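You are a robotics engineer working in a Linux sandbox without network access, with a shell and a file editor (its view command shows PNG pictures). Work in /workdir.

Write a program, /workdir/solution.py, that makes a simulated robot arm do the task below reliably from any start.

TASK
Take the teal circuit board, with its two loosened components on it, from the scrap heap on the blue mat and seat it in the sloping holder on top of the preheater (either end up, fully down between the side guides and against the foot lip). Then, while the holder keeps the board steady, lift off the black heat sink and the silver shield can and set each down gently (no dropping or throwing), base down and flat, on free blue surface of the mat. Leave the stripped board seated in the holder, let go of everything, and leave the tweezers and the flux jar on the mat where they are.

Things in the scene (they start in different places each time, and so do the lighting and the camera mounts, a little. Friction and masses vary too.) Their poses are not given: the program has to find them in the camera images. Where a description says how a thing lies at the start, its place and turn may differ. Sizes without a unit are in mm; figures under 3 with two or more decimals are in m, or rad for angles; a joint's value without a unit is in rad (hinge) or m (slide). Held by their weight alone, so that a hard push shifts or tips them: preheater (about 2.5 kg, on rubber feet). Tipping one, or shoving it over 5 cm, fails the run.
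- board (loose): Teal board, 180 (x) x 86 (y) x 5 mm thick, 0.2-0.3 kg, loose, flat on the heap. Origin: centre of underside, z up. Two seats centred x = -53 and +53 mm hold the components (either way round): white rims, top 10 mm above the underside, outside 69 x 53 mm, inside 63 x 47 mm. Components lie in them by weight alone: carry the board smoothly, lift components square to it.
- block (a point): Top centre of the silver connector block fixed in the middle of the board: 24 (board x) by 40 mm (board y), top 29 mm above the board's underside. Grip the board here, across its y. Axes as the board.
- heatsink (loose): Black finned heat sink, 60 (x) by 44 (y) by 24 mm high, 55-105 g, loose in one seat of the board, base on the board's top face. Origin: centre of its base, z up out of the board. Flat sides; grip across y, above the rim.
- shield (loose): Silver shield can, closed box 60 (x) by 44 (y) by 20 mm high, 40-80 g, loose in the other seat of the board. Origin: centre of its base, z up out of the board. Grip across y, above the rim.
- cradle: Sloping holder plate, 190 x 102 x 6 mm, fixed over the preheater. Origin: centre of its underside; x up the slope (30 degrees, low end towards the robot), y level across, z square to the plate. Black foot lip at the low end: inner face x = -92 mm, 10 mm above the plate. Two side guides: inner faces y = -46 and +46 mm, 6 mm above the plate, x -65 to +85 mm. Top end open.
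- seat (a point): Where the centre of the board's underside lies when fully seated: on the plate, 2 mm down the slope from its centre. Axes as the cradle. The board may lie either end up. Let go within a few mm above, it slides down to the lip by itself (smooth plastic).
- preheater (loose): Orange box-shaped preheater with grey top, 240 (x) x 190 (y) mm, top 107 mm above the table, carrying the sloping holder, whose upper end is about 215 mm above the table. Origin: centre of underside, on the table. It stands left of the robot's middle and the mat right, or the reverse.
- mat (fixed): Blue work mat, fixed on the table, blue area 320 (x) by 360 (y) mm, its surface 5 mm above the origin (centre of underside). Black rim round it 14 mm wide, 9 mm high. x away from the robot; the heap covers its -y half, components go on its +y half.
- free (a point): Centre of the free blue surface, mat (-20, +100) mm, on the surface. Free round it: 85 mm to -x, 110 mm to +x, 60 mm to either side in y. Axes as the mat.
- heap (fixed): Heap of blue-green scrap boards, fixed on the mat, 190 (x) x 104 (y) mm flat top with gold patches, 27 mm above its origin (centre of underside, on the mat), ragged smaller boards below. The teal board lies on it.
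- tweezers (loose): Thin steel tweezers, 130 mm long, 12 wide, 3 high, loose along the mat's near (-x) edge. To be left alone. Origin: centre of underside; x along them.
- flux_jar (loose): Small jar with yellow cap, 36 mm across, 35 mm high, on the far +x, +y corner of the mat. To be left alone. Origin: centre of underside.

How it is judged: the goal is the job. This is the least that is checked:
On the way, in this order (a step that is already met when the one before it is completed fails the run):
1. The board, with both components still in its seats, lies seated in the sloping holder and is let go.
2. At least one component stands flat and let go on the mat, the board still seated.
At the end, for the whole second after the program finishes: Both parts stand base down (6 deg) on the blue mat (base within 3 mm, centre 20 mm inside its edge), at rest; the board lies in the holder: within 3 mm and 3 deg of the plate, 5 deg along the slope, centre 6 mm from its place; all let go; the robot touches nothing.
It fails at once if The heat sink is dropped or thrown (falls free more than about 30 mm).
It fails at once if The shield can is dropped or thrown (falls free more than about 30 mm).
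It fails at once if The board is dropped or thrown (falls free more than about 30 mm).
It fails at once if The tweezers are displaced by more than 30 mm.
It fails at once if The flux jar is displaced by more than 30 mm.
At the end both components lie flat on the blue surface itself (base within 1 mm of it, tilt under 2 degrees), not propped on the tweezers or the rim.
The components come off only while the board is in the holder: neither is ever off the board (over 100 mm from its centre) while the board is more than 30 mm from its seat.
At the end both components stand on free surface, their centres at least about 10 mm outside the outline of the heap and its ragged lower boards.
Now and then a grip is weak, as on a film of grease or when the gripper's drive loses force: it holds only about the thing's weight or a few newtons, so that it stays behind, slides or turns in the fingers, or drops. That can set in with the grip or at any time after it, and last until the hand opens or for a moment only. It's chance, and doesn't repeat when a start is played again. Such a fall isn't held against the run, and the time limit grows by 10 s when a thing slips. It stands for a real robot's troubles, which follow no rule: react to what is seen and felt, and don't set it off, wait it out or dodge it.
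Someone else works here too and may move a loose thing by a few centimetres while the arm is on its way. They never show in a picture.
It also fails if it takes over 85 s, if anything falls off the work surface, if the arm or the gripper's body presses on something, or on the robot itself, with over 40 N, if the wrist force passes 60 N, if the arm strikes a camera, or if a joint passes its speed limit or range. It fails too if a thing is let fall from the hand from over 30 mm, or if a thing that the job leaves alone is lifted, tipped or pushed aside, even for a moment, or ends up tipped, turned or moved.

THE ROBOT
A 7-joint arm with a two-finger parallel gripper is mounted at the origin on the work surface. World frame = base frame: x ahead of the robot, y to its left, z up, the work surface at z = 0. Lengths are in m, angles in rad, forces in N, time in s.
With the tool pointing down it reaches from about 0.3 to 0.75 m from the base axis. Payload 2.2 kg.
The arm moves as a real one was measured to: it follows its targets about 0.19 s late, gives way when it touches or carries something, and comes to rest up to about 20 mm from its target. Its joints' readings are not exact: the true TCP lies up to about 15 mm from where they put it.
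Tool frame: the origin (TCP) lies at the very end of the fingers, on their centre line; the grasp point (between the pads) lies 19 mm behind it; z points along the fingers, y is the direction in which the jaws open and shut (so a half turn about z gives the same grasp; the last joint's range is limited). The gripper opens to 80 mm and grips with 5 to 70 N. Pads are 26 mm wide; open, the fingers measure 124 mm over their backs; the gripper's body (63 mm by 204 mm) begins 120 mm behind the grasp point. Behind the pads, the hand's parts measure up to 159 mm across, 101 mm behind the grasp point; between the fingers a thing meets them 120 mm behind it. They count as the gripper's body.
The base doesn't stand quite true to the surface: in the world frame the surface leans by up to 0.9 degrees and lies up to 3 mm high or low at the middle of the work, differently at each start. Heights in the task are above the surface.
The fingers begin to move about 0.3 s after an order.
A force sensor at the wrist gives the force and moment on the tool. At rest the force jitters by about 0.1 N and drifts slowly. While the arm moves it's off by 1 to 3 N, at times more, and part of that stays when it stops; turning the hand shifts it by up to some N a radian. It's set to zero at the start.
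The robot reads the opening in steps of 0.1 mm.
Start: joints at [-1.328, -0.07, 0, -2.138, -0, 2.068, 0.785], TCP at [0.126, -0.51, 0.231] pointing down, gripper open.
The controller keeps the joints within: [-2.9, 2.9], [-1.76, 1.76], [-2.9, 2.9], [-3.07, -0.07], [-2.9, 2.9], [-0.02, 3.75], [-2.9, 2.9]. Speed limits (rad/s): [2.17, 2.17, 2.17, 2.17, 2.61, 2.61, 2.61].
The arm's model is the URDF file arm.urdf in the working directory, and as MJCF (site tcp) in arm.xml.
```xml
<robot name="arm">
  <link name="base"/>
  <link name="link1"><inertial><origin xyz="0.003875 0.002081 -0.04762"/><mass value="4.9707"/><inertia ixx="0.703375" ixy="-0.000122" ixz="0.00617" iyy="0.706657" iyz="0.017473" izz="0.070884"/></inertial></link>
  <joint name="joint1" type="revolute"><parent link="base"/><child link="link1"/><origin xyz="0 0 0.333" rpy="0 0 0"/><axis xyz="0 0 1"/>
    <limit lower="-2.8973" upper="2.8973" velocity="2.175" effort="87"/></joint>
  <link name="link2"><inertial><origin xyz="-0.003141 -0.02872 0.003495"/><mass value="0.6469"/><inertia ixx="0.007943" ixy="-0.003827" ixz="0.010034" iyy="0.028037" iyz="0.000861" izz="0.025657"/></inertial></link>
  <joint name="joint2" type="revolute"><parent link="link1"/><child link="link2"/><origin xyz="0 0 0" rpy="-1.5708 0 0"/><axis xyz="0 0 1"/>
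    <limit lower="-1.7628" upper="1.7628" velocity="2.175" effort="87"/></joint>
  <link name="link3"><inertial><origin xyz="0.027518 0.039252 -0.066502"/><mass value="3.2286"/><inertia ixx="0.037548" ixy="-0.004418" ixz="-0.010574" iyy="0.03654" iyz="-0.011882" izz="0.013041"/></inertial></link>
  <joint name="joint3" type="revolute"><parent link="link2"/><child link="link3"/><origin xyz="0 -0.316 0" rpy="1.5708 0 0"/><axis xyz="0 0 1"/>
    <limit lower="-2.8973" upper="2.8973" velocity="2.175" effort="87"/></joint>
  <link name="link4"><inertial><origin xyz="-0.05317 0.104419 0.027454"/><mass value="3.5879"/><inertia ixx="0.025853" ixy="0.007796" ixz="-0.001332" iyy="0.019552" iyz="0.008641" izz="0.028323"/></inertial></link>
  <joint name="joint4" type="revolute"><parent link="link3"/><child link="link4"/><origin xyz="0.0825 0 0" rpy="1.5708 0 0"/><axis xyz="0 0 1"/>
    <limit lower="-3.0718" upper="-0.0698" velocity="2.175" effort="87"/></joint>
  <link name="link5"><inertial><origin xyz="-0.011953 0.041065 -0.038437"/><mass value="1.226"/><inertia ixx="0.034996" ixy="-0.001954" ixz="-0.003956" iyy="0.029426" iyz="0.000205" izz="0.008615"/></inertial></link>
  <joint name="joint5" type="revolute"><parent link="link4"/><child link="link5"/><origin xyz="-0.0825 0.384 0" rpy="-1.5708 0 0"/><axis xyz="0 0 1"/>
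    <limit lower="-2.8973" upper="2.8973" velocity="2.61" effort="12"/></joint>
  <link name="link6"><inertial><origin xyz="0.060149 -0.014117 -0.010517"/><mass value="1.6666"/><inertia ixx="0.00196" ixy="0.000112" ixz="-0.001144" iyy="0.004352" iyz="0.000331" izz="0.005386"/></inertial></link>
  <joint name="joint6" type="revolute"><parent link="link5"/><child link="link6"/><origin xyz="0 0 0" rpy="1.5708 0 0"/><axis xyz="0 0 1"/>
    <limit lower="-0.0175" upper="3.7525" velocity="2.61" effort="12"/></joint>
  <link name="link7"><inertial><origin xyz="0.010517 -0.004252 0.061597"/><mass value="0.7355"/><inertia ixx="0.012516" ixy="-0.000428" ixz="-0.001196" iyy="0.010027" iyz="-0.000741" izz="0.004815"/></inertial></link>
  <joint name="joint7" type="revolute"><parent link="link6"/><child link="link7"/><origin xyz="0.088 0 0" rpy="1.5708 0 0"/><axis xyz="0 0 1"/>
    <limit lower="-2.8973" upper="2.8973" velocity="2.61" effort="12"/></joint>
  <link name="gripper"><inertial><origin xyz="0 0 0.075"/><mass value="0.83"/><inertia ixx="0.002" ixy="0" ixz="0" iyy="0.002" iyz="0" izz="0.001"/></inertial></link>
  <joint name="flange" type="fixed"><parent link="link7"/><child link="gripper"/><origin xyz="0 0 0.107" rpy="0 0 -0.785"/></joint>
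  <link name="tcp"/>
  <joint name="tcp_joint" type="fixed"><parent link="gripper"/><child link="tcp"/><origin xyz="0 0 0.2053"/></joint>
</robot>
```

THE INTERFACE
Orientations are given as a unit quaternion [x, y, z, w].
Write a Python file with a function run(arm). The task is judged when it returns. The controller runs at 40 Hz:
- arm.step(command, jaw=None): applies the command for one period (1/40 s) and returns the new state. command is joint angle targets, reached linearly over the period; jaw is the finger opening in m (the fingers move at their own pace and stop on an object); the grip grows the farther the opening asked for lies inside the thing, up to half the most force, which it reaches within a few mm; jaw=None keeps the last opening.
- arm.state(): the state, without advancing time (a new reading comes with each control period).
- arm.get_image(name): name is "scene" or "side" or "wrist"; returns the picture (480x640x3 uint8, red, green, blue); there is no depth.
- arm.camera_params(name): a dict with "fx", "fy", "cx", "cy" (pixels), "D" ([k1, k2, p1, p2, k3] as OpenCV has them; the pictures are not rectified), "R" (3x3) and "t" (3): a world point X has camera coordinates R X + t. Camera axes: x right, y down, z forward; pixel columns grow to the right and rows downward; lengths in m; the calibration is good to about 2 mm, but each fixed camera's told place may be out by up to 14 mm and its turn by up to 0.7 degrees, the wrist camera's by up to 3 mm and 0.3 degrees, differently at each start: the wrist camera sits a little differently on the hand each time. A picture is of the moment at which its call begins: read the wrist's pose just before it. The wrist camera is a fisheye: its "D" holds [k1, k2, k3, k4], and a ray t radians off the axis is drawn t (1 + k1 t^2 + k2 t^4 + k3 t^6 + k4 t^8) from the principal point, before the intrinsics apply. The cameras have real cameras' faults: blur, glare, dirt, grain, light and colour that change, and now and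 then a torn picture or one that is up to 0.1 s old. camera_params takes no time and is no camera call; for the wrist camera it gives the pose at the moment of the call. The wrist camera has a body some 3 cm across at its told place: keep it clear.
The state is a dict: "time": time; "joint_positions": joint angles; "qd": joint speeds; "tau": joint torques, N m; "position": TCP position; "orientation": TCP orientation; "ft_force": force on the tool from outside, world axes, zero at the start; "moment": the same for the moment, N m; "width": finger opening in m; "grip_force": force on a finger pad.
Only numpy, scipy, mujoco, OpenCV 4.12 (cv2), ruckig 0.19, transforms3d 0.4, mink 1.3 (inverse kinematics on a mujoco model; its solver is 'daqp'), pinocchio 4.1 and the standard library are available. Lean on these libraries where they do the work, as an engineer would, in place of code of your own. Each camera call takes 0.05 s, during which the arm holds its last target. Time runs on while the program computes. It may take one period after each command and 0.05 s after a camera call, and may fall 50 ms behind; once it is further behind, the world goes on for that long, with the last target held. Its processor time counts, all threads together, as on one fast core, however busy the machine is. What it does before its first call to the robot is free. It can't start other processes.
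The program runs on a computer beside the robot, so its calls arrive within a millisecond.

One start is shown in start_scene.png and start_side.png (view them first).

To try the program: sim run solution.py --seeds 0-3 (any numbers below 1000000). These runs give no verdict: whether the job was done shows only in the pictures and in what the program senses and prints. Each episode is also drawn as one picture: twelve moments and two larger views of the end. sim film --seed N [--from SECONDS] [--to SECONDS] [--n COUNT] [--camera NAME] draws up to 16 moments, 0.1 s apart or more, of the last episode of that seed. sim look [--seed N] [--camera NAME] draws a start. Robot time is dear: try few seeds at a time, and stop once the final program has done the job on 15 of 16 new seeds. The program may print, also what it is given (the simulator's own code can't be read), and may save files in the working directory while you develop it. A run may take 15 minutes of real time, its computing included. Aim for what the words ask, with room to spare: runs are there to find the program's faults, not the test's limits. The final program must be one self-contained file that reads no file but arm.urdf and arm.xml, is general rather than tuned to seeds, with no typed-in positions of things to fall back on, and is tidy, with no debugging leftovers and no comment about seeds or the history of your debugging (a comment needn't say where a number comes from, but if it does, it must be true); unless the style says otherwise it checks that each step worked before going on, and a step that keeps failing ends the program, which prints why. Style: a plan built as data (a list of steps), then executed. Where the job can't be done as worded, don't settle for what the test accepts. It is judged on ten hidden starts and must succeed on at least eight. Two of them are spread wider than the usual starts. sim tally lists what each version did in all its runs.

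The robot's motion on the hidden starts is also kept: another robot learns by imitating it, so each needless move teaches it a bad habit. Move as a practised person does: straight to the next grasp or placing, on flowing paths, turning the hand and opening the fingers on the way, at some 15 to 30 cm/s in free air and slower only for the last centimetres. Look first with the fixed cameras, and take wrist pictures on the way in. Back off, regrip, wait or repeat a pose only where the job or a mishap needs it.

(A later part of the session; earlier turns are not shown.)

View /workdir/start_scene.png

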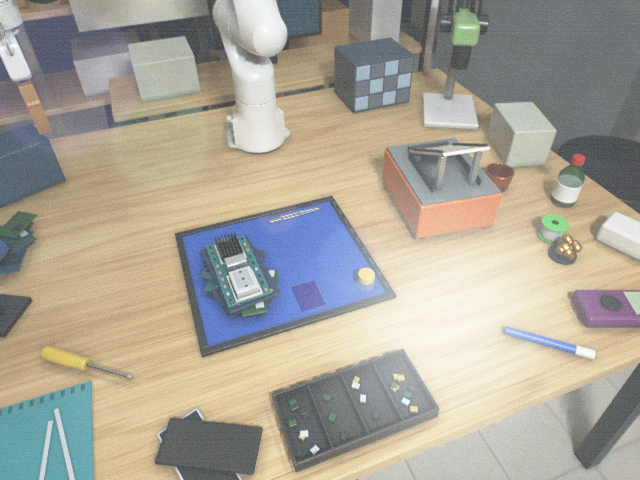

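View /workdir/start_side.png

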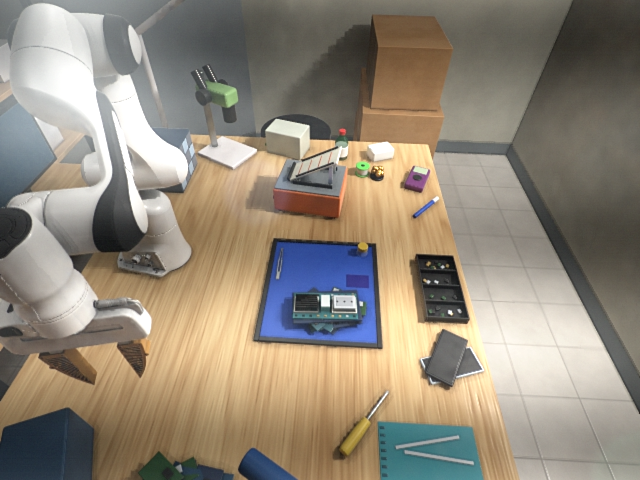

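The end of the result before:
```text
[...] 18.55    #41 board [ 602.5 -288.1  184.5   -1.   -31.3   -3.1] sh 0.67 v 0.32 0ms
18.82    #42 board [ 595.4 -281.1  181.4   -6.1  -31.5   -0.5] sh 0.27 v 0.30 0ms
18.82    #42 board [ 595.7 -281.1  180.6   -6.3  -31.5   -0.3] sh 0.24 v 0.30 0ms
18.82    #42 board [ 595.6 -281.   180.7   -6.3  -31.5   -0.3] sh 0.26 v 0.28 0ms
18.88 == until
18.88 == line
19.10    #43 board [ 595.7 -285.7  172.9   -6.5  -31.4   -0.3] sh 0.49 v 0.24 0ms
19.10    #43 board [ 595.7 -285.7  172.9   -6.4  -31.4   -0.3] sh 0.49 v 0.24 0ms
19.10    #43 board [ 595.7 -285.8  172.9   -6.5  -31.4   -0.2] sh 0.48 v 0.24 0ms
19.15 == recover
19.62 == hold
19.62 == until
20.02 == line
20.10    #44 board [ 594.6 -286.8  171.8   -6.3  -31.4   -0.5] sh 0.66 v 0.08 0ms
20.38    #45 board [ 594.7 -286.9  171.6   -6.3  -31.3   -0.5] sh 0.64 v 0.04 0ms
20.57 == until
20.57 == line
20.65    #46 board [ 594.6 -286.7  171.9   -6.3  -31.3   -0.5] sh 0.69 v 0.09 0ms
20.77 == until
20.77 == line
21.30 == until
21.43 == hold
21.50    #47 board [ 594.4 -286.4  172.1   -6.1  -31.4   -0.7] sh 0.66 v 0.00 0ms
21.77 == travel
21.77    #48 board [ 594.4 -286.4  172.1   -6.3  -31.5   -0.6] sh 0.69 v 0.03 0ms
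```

```bash
cd /workdir; export OMP_NUM_THREADS=1; python - <<'E'
import sys;sys.path.insert(0,'dev');from ed import edit
edit(("size=half, pos=T[:3, 3],","size=half, pos=T[:3, 3], group=name not in SUPPORTS,"),
("def edge_samples","SUPPORTS = ('table', 'mat', 'heap', 'holder')\n\n\ndef edge_samples"),
("""        n = len(rays)
        geom, distance, normal = np.zeros(n, np.int32), np.zeros(n), np.zeros(3 * n)
        mujoco.mj_multiRay(self.model, self.data, picture.eye, rays.ravel(), None, True, -1,
                           geom, distance, normal, n, 10.)
        shade = 0.65 + 0.35 * np.clip(normal[2::3] / 0.85, 0, 1)
""","""        geom, distance, facing = np.full(len(rays), -1, np.int32), np.zeros(len(rays)), np.zeros(len(rays))
        # Supports come last, so that one thought a little too high does not hide what lies on it.
        for group in np.eye(6, dtype=np.uint8)[[1, 0]]:
            rest = geom < 0
            n = int(rest.sum())
            hit, reach, normal = np.zeros(n, np.int32), np.zeros(n), np.zeros(3 * n)
            if n:
                mujoco.mj_multiRay(self.model, self.data, picture.eye, rays[rest].ravel(), group, True, -1,
                                   hit, reach, normal, n, 10.)
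            geom[rest], distance[rest], facing[rest] = hit, reach, normal[2::3]
        shade = 0.65 + 0.35 * np.clip(facing / 0.85, 0, 1)
"""),
("if name in ('mat', 'holder'):       # what","if name in SUPPORTS:       # what"))
E
sed -i 's/;$//;s/^S\.$//' dev/ed.py; sed -i 's/^SUPPORTS = /SUPPORTS = /' solution.py
cat > dev/t10.py <<'E'
from util import *
import solution as S
V=Vision();items=[]
def ld(p,r): return {**p,**{n:p['board']@T for n,T in r.items()}}
for sd,ref,ids in [(0,40,[28,29,30,33,36,39,42,44]),(1,26,[16,17,18,20,22,26]),(2,32,[25,26,28,31,33,35]),(3,26,[17,18,19,21,25,28,30,45,47])]:
    L=pickle.load(open(f'/workdir/data/run{sd}.pkl','rb'));F=lambda i:max([f for f in L['fits'] if f['pic']==i],key=lambda f:f['share'])
    B=max([f for f in L['fits'] if f['pic']==ref and f['name']=='board'],key=lambda f:f['share'])['pose']
    for i in ids:
        f=F(i);pic=Picture(*L['pics'][i][1]);p=dict(f['scene']);r={k:v for k,v in f['riding'].items()};Bi=B
        if f['held']!='board':
            Bi,_=V.fit(pic,ld({**p,'board':B},r),'board',B,RESTING);p=ld({**p,'board':Bi},r)
        p['holder']=Bi@inv(SLOPE);items.append((sd,i,pic,p,Bi,f['held']=='board'))
def build(p):
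    B=shift(p['dx'],0,-p['h']);s=S.SHAPES['holder']
    s[:3]=[box(pm(120),pm(95),(6,p['ot']-.3),ORANGE,B,edges=False),box(pm(120),pm(95),(p['ot']-.3,p['ot']),LIT_ORANGE,B,edges=False),box(pm(120-p['i']),pm(95-p['i']),(p['ot'],107),GREY,B)]
    s[6:8]=[box((-65,85),(k*46,k*(46+p['g'])),(6,12),BLACK,CRADLE) for k in(-1,1)]
    return Vision()
def ev(p,pr=0):
    V=build(p);o=[]
    for sd,i,pic,poses,B,held in items:
        T=V.vote(pic,poses,'holder',NEARBY_LEVEL,24);T,sl=V.fit(pic,{**poses,'holder':T},'holder',T,LEVEL);T2,sh=V.fit(pic,{**poses,'holder':T},'holder',T,RESTING)
        o.append(np.r_[sl*100,show(inv(T@SLOPE)@B)[0],sh*100,show(inv(T2@SLOPE)@B)[[0,2,4]],held])
        if pr: print(sd,i,o[-1])
    o=np.array(o);return o[o[:,-1]==1].mean(0)[:-1],o[o[:,-1]==0].mean(0)[:-1],o[:,4].std()
p=dict(dx=-9.3,h=165.3,ot=105,i=4.5,g=4.5);print(ev(p,1))
for h in(163,164,165,166.5):
  for i in(4,5):
    for g in (4,5.01): print(h,i,g,ev({**p,'h':h,'i':i,'g':g}))
E
python -W ignore dev/t10.py
```

```text
0 28 [70.   2.  79.   1.1 -3.8  0.   1. ]
0 29 [71.2  0.9 73.4  0.1 -4.7  0.   1. ]
0 30 [81.2 -1.8 83.4 -2.1  2.4 -0.1  1. ]
0 33 [78.3  0.8 80.3  1.3 -0.1  0.1  1. ]
0 36 [73.9  2.2 72.   8.2 -2.5 -0.   1. ]
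0 39 [47.7 -0.8 66.8 -1.1  2.3 -0.2  0. ]
0 42 [43.4 -1.4 65.6 -0.8 -0.8 -0.2  0. ]
0 44 [49.6 -0.2 59.8 -0.7 -0.4 -0.2  0. ]
1 16 [57.5 -3.  78.8 -5.3 -3.9 -0.   1. ]
1 17 [82.4 -1.7 83.7 -2.9 -4.2  0.   1. ]
1 18 [57.7 -1.2 62.2 -1.   0.  -0.   1. ]
1 20 [81.9  1.1 81.   1.  -0.5 -0.   1. ]
1 22 [66.7  1.8 66.7  1.8 -1.3  0.   1. ]
1 26 [69.1 -0.4 74.6 -0.4  0.2 -0.3  0. ]
2 25 [95.9 -1.5 95.9 -1.5  0.7 -0.1  1. ]
2 26 [95.  -1.4 97.9 -1.3  0.3 -0.1  1. ]
2 28 [65.9  6.4 69.7  6.3 -3.4  0.1  1. ]
2 31 [74.6 -1.  84.  -0.7 -1.7 -0.1  0. ]
2 33 [78.3 -1.3 79.9 -1.2 -1.9 -0.1  0. ]
2 35 [73.1 -0.8 82.8 -1.  -1.9 -0.1  0. ]
3 17 [74.  -2.9 87.8 -3.9 -1.4  0.   1. ]
3 18 [86.6 -1.6 89.5 -2.3 -3.   0.1  1. ]
3 19 [98.1 -0.8 98.1 -1.2  2.4 -0.   1. ]
3 21 [72.9  4.9 64.3  8.  -3.   0.   1. ]
3 25 [75.2 -0.5 82.9 -0.4 -0.9  0.   0. ]
3 28 [39.3  5.8 51.7  6.  -2.9 -0.1  0. ]
3 30 [64.2  0.4 71.8  0.  -1.2  0.1  0. ]
3 45 [63.5 -0.6 73.4 -1.2 -4.8 -0.1  0. ]
3 47 [71.6 -0.6 73.1 -0.8 -1.7  0.   0. ]
(array([77. ,  0.2, 80.2,  0.4, -1.5,  0. ]), array([62.5, -0.1, 72.2, -0.2, -1.3, -0.1]), np.float64(1.9851307041422486))
163 4 4 (array([61.1,  2. , 71.5,  4.5, -1.5,  0. ]), array([43.9,  0.8, 52.1,  1.8, -0.3,  0. ]), np.float64(3.777698906272104))
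163 4 5.01 (array([69.4,  0. , 75.5,  0.7,  1.2,  0. ]), array([59. , -0.7, 62.6, -1. ,  1. ,  0. ]), np.float64(3.4799204758111606))
163 5 4 (array([69.5,  2.7, 74.6,  3.6, -2.8,  0. ]), array([54.4,  0.3, 62.2,  0.4, -1.8, -0. ]), np.float64(3.1629354581008724))
163 5 5.01 (array([79.4, -0.2, 79.3,  0.1, -0.6,  0. ]), array([70.3, -0.6, 74.9, -0.7,  0.4, -0.1]), np.float64(2.1887129003857577))
164 4 4 (array([62.7,  2.3, 73.4,  4.1, -1.7,  0. ]), array([49.1,  0.3, 59.3,  0.4, -0.3,  0. ]), np.float64(3.7985279763821005))
164 4 5.01 (array([72.2, -0.1, 77.5,  0.3,  0.7,  0. ]), array([65. , -0.7, 66.5, -0.9,  1.3, -0. ]), np.float64(3.0931872781035468))
164 5 4 (array([71.2,  2.6, 76.4,  3. , -3.1,  0. ]), array([56. ,  0.4, 66.9,  0.3, -2.2, -0.1]), np.float64(2.6240530335301417))
164 5 5.01 (array([81.8, -0.4, 82.3, -0.6, -1. , -0. ]), array([71.6, -0.5, 75.7, -0.7, -0.3, -0.1]), np.float64(1.8534731294394553))
165 4 4 (array([65.6,  2.3, 74. ,  3.5, -2. ,  0. ]), array([53.8,  0.3, 61. ,  0.4, -1.3, -0. ]), np.float64(3.5382878158992437))
165 4 5.01 (array([76.6, -0.2, 79.7, -0.2,  0.2,  0. ]), array([69. , -0.7, 71.7, -0.8,  0.8, -0.1]), np.float64(2.558761201737363))
165 5 4 (array([72.5,  2. , 78.1,  1.9, -3.2, -0. ]), array([56.4,  0.3, 68.8,  0.2, -2.7, -0.1]), np.float64(2.1490247898909924))
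165 5 5.01 (array([81.9, -0.5, 84.9, -0.8, -1.5, -0. ]), array([71.3, -0.5, 76. , -0.7, -0.9, -0.1]), np.float64(1.558117446595048))
166.5 4 4 (array([70.1,  2.1, 76.6,  2.6, -2.5, -0. ]), array([53.8,  0.3, 65. ,  0.3, -2.2, -0.1]), np.float64(2.7669769769835915))
166.5 4 5.01 (array([82. , -0.5, 83.4, -0.6, -0.6, -0. ]), array([72.2, -0.7, 75.8, -0.7, -0.1, -0.1]), np.float64(1.9718871253339718))
166.5 5 4 (array([71. ,  2. , 76.6,  1.1, -3.8,  0. ]), array([56.6,  0.4, 68.5,  0.2, -3.3, -0.1]), np.float64(1.6919037091373492))
166.5 5 5.01 (array([79.8, -0.7, 84. , -1.2, -2.3, -0. ]), array([70.8, -0.6, 77.7, -0.7, -1.5, -0. ]), np.float64(1.4034820363262106))
```

```bash
cd /workdir; export OMP_NUM_THREADS=1; cp data/run0.pkl data/run900.pkl; python - <<'E'
import sys;sys.path.insert(0,'dev');from ed import edit
edit(("s * 50.5","s * 51"),("SEAT_HEIGHT = 165.3","SEAT_HEIGHT = 165.6"),("pm(115.5), pm(90.5)","pm(115.4), pm(90.4)"),
("def __init__(self, image, params, fisheye, hand, width):","def __init__(self, image, params, fisheye, hand, width, earlier=()):"),
("        self.R, self.t =","        self.earlier = earlier      # the hand's poses just before, as a picture may be a little old\n        self.R, self.t ="),
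("        self.forces = deque([np.zeros(3)], maxlen=40)\n","        self.forces = deque([np.zeros(3)], maxlen=40)\n        self.poses = deque(maxlen=5)\n"),
("        self.forces.append(","        self.poses.append(self.pose)\n        self.forces.append("),
("camera == 'wrist', self.pose, self.state['width'])","camera == 'wrist',\n                       self.pose, self.state['width'], list(self.poses)[:-1])"),
("""        votes, sigma = (NEARBY_LEVEL, LEVEL) if covered or name not in ('mat', 'holder', 'board') else (NEARBY, RESTING)
        pose, share = self.refine(picture, poses, name, track.pose, votes, sigma)
""","""        small = name in KINDS and name != 'board'
        votes, sigma = (NEARBY_LEVEL, LEVEL) if covered or small else (NEARBY, RESTING)
        first = (NEARBY_LEVEL[:1], COVERED) if covered else (votes, sigma)
        pose, share = self.refine(picture, poses, name, track.pose, *first)
"""),
("""        surprise = apart(track.pose, pose)
        moved = surprise > 5 * MM + 0.11 * speed      # more than an old picture can explain
        if share < MATCH + 0.1 * moved:
""","""        if track.sightings:
            ages = [pose] + [T @ inv(picture.hand) @ pose for T in picture.earlier]
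            pose = min(ages, key=lambda T: np.linalg.norm((T - track.pose)[:3, 3]) + 3 * MM * (T is not ages[0]))
        surprise = apart(track.pose, pose)
        moved = surprise > 5 * MM + 0.03 * speed
        if share < MATCH + 0.14 * moved:
"""),
("MATCH, SURE = 0.42, 0.62","MATCH, SURE = 0.38, 0.6"),
("FALLEN = np","COVERED = np.array([.7, 20, .5, .1, .1, 10]) * UNITS\nFALLEN = np"),
("            T = T @ twisted(step[:6])\n        return T, float(share)","            T = T @ twisted(step[:6])\n        return T, share * min(1, len(J) / 50)"),
("""        x, y, z = (inv(self.hand.pose) @ self.where(name))[:3, 3]
        return np.hypot(x - 0.06, y) < min(1.1 * (0.19 - z), 0.35)
""","""        \"\"\"Whether the wrist camera is near enough, and far enough above the thing, to place it.\"\"\"
        x, y, z = (inv(self.where(name)) @ self.hand.pose @ CAMERA)[:3, 3]
        return np.hypot(x, y) < min(z, 0.33) and (name != 'mat' or z > 0.3)
"""),
("HAND_OUTLINE = ","CAMERA = shift(66, -16, 186)     # roughly, in the hand's frame\nHAND_OUTLINE = "),
("if hand.state['grip_force'] > 15:","if hand.state['grip_force'] > FIRM:"),
("hand.state['grip_force'] > 22, 0.5","hand.state['grip_force'] > FIRM, 0.5"),
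("OPEN = 70 * MM","OPEN = 70 * MM\nFIRM = 22       # least grip force of a sound grip, N"),
("""            if np.linalg.norm(hand.forces[-1]) > 22:""","""            if self.held and hand.time > self.firm + 0.04 and apart(self.origin, self.where(self.held)) < 2.5 * MM:
                self.unhand()
                raise Mishap('the grip gave way')
            if np.linalg.norm(hand.forces[-1]) > 22:"""),
("""    def stays(self, name, within):
        \"\"\"A check that a thing does not move while the hand closes in on it.\"\"\"
        start = self.where(name)

        def check():
            if apart(start, self.where(name)) > within * MM:
                raise Mishap(f'the {name} has been moved')
        return check
""","""    def unhand(self):
        \"\"\"Lets go of a thing that has hardly left its place.\"\"\"
        hand, name, grasp = self.hand, self.held, self.origin @ inv(self.grip)
        hand.stop()
        hand.jaw, hand.load = OPEN, 0.
        hand.line(lambda: grasp, NEAR)
        self.release()
        self.note(name, self.origin)

    def note(self, name, pose):
        \"\"\"Notes where a thing lies after a mishap.\"\"\"
        self.tracks[name] = Track(pose)
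        if self.seat_of is not None and apart(pose, self.where('board') @ self.seat_of) < 5 * MM:
            del self.tracks[name]
            self.riding[name] = self.seat_of
        elif name != 'board' and self.on_free_surface(name):
            self.done.add(name)
"""),
("""        self.tracks[name] = Track(pose)
        if name == 'board':
            self.count_components(picture)
        elif self.seat_of is not None and apart(pose, self.where('board') @ self.seat_of) < 5 * MM:
            del self.tracks[name]
            self.riding[name] = self.seat_of
        elif self.on_free_surface(name):
            self.done.add(name)
""","""        self.note(name, pose)
        if name == 'board':
            self.count_components(picture)
"""),
("""        hand.stop()
        hand.free, self.pending = True, iter(())
        if not self.held:
            hand.jaw = OPEN
            hand.until(lambda: hand.state['width'] > OPEN - 12 * MM, 1)
        if self.tracks:
            hand.withdraw(35, NEAR)
        for height in (0, 70, 50):
""","""        if not self.held:
            hand.jaw = OPEN
        if not self.lost:       # empty fingers, closed above the thing, must keep going away from it
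            hand.stop()
        hand.free, self.pending = True, iter(())
        hand.until(lambda: self.held or hand.state['width'] > OPEN - 12 * MM, 1)
        if back_off:
            hand.withdraw(35, NEAR)
        for height in (20, 70, 50):
"""),
("def recover(self):","def recover(self, back_off):"),
("job.recover()","job.recover(mishap.back_off)"),
('''may at another try."""\n''','''may at another try."""

    def __init__(self, reason, back_off=False):
        super().__init__(reason)
        self.back_off = back_off
'''),
("'the hand ran into something')","'the hand ran into something', back_off=True)"),
("met nothing to stand on')","met nothing to stand on', back_off=True)"),
("did not get to the {name}')","did not get to the {name}', back_off=True)"),
("did not line up with the holder')","did not line up with the holder', back_off=True)"),
("did not meet the holder')","did not meet the holder', back_off=True)"),
("'the holder is not where it was expected')","'the holder is not where it was expected', back_off=True)"),
("""        each = self.watch(landmark, check=self.stays(landmark, 12))
""","""        each = self.watch(landmark, check=stays)
"""),
("""        around = {other""","""        def stays():
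            _, y, z = offset(matrix(hand.lead))
            if y > 8 and z < 22:
                raise Mishap(f'the {name} has been moved', back_off=True)

        around = {other"""),
("""        def offset():
            return np.abs((inv(above(0)()) @ hand.pose)[:3, 3]) / MM""","""        def offset(pose):
            return np.abs((inv(above(0)()) @ pose)[:3, 3]) / MM"""),
("np.any(offset() >","np.any(offset(hand.pose) >"),
("        if not hand.until(lambda: track.steady(hand, 4) and np.all(offset() < (7, 4, 18)), 2, above(0), each):","        if not hand.until(arriving, 2, above(0), each):"),
("        def stays():\n            _, y","        def arriving():\n            return track.steady(hand, 4) and np.all(offset(hand.pose) < (7, 4, 18))\n\n        def stays():\n            _, y"),
("        each = self.watch('holder', name, check=self.stays('holder', 10))\n",""),
("check=self.stays('holder', 6)","check=stays"),
("        def lined_up():","""        def stays():
            x, y = self.misfit()[:2]
            if abs(y) > 4 or not -3 < x < 15:
                raise Mishap('the holder has been moved', back_off=True)

        def lined_up():"""),
("self.watch('mat', every=0.4)","self.watch('mat')"),("*names, every=0.25, check","*names, check"),("self.looked + every","self.looked + 0.25"),
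("""        hand, track, each = self.hand, self.tracks[name], self.watch(name)
        self.origin, self.seat_of = track.pose, None
        hand.withdraw(35, 2 * NEAR, each)
        if not hand.until(lambda: track.recent(hand) and self.on_free_surface(name), 1.2, each=each):
""","""        self.origin, self.seat_of = self.where(name), None
        _, likeness = self.vision.scan([self.hand.picture('wrist')], self.scene(), name, FINE_STEPS, 3)
        print('likeness', likeness)
        self.hand.withdraw(35, 2 * NEAR, self.watch())
        if likeness < 0.35 or not self.on_free_surface(name):
"""),
)
E
cat > dev/t11.py <<'E'
from util import *
L=pickle.load(open('/workdir/data/run900.pkl','rb'));V=Vision()
for i in(12,13):
    pic=Picture(*L['pics'][i][1]);f=[f for f in L['fits'] if f['pic']==i and f['name']=='board'][0];r=f['riding']
    ld=lambda p:{**p,**{n:p['board']@T for n,T in r.items()}}
    poses={k:v for k,v in f['scene'].items() if k in SUPPORTS}
    for T in [shift(527,-302,41,13),shift(520,-290,41,0),shift(520,-290,32,0),V.ground(pic,poses,520,-290),V.ground(pic,poses,520,-315),V.ground(pic,poses,684,-416),V.ground(pic,poses,470,-420)]:
        o=[V.scan([pic],ld({**poses,'board':T}),'board',FALLEN_STEPS,b,c) for b,c in((5,14),(9,14),(9,18))];print(i,show(T),[(show(a)[[0,1,3]],'%.2f'%s) for a,s in o])
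E
python dev/t11.py; python - <<'E'
import pickle
for sd in(1,2,3):
    S=pickle.load(open(f'/workdir/data/run{sd}.pkl','rb'))['steps'];print(sorted(round(s['grip_force']) for s in S if s['jaw']<.05 and s['grip_force']>0)[:25])
E
```

```text
12 [ 527. -302.   41.   13.    0.    0.] [(array([ 527., -302.,   13.]), '0.69'), (array([ 527., -302.,   13.]), '0.69'), (array([ 527., -302.,   13.]), '0.68')]
12 [ 520. -290.   41.    0.    0.    0.] [(array([ 526., -296.,   10.]), '0.57'), (array([ 526., -296.,   10.]), '0.58'), (array([ 532., -302.,   10.]), '0.57')]
12 [ 520. -290.   32.    0.    0.    0.] [(array([ 526., -302.,   10.]), '0.58'), (array([ 526., -296.,   10.]), '0.59'), (array([ 526., -302.,   10.]), '0.57')]
12 [ 520000. -290000.       0.       0.       0.       0.] [(array([ 520000., -290000.,       0.]), '0.00'), (array([ 520000., -290000.,       0.]), '0.00'), (array([ 520000., -290000.,       0.]), '0.00')]
12 [ 520000. -315000.       0.       0.       0.       0.] [(array([ 520000., -315000.,       0.]), '0.00'), (array([ 520000., -315000.,       0.]), '0.00'), (array([ 520000., -315000.,       0.]), '0.00')]
12 [ 684000. -416000.       0.       0.       0.       0.] [(array([ 684000., -416000.,       0.]), '0.00'), (array([ 684000., -416000.,       0.]), '0.00'), (array([ 684000., -416000.,       0.]), '0.00')]
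12 [ 470000. -420000.       0.       0.       0.       0.] [(array([ 470000., -420000.,       0.]), '0.00'), (array([ 470000., -420000.,       0.]), '0.00'), (array([ 470000., -420000.,       0.]), '0.00')]
13 [ 527. -302.   41.   13.    0.    0.] [(array([ 527., -302.,   13.]), '0.68'), (array([ 527., -302.,   13.]), '0.67'), (array([ 527., -302.,   13.]), '0.68')]
13 [ 520. -290.   41.    0.    0.    0.] [(array([ 526., -302.,   10.]), '0.58'), (array([ 526., -302.,   10.]), '0.59'), (array([ 532., -302.,   10.]), '0.58')]
13 [ 520. -290.   32.    0.    0.    0.] [(array([ 526., -302.,   10.]), '0.60'), (array([ 526., -302.,   10.]), '0.61'), (array([ 526., -302.,   10.]), '0.59')]
13 [ 520000.  -290000.        7.2       0.        0.        0. ] [(array([ 520000., -290000.,       0.]), '0.00'), (array([ 520000., -290000.,       0.]), '0.00'), (array([ 520000., -290000.,       0.]), '0.00')]
13 [ 520000.  -315000.        7.2       0.        0.        0. ] [(array([ 520000., -315000.,       0.]), '0.00'), (array([ 520000., -315000.,       0.]), '0.00'), (array([ 520000., -315000.,       0.]), '0.00')]
13 [ 684000.  -416000.        7.2       0.        0.        0. ] [(array([ 684000., -416000.,       0.]), '0.00'), (array([ 684000., -416000.,       0.]), '0.00'), (array([ 684000., -416000.,       0.]), '0.00')]
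13 [ 470000.  -420000.        7.2       0.        0.        0. ] [(array([ 470000., -420000.,       0.]), '0.00'), (array([ 470000., -420000.,       0.]), '0.00'), (array([ 470000., -420000.,       0.]), '0.00')]
[5, 35, 35, 35, 35, 35, 35, 35, 35, 35, 35, 35, 35, 35, 35, 35, 35, 35, 35, 35, 35, 35, 35, 35, 35]
[0, 0, 0, 1, 5, 16, 19, 35, 35, 35, 35, 35, 35, 35, 35, 35, 35, 35, 35, 35, 35, 35, 35, 35, 35]
[0, 0, 0, 5, 16, 17, 35, 35, 35, 35, 35, 35, 35, 35, 35, 35, 35, 35, 35, 35, 35, 35, 35, 35, 35]
```

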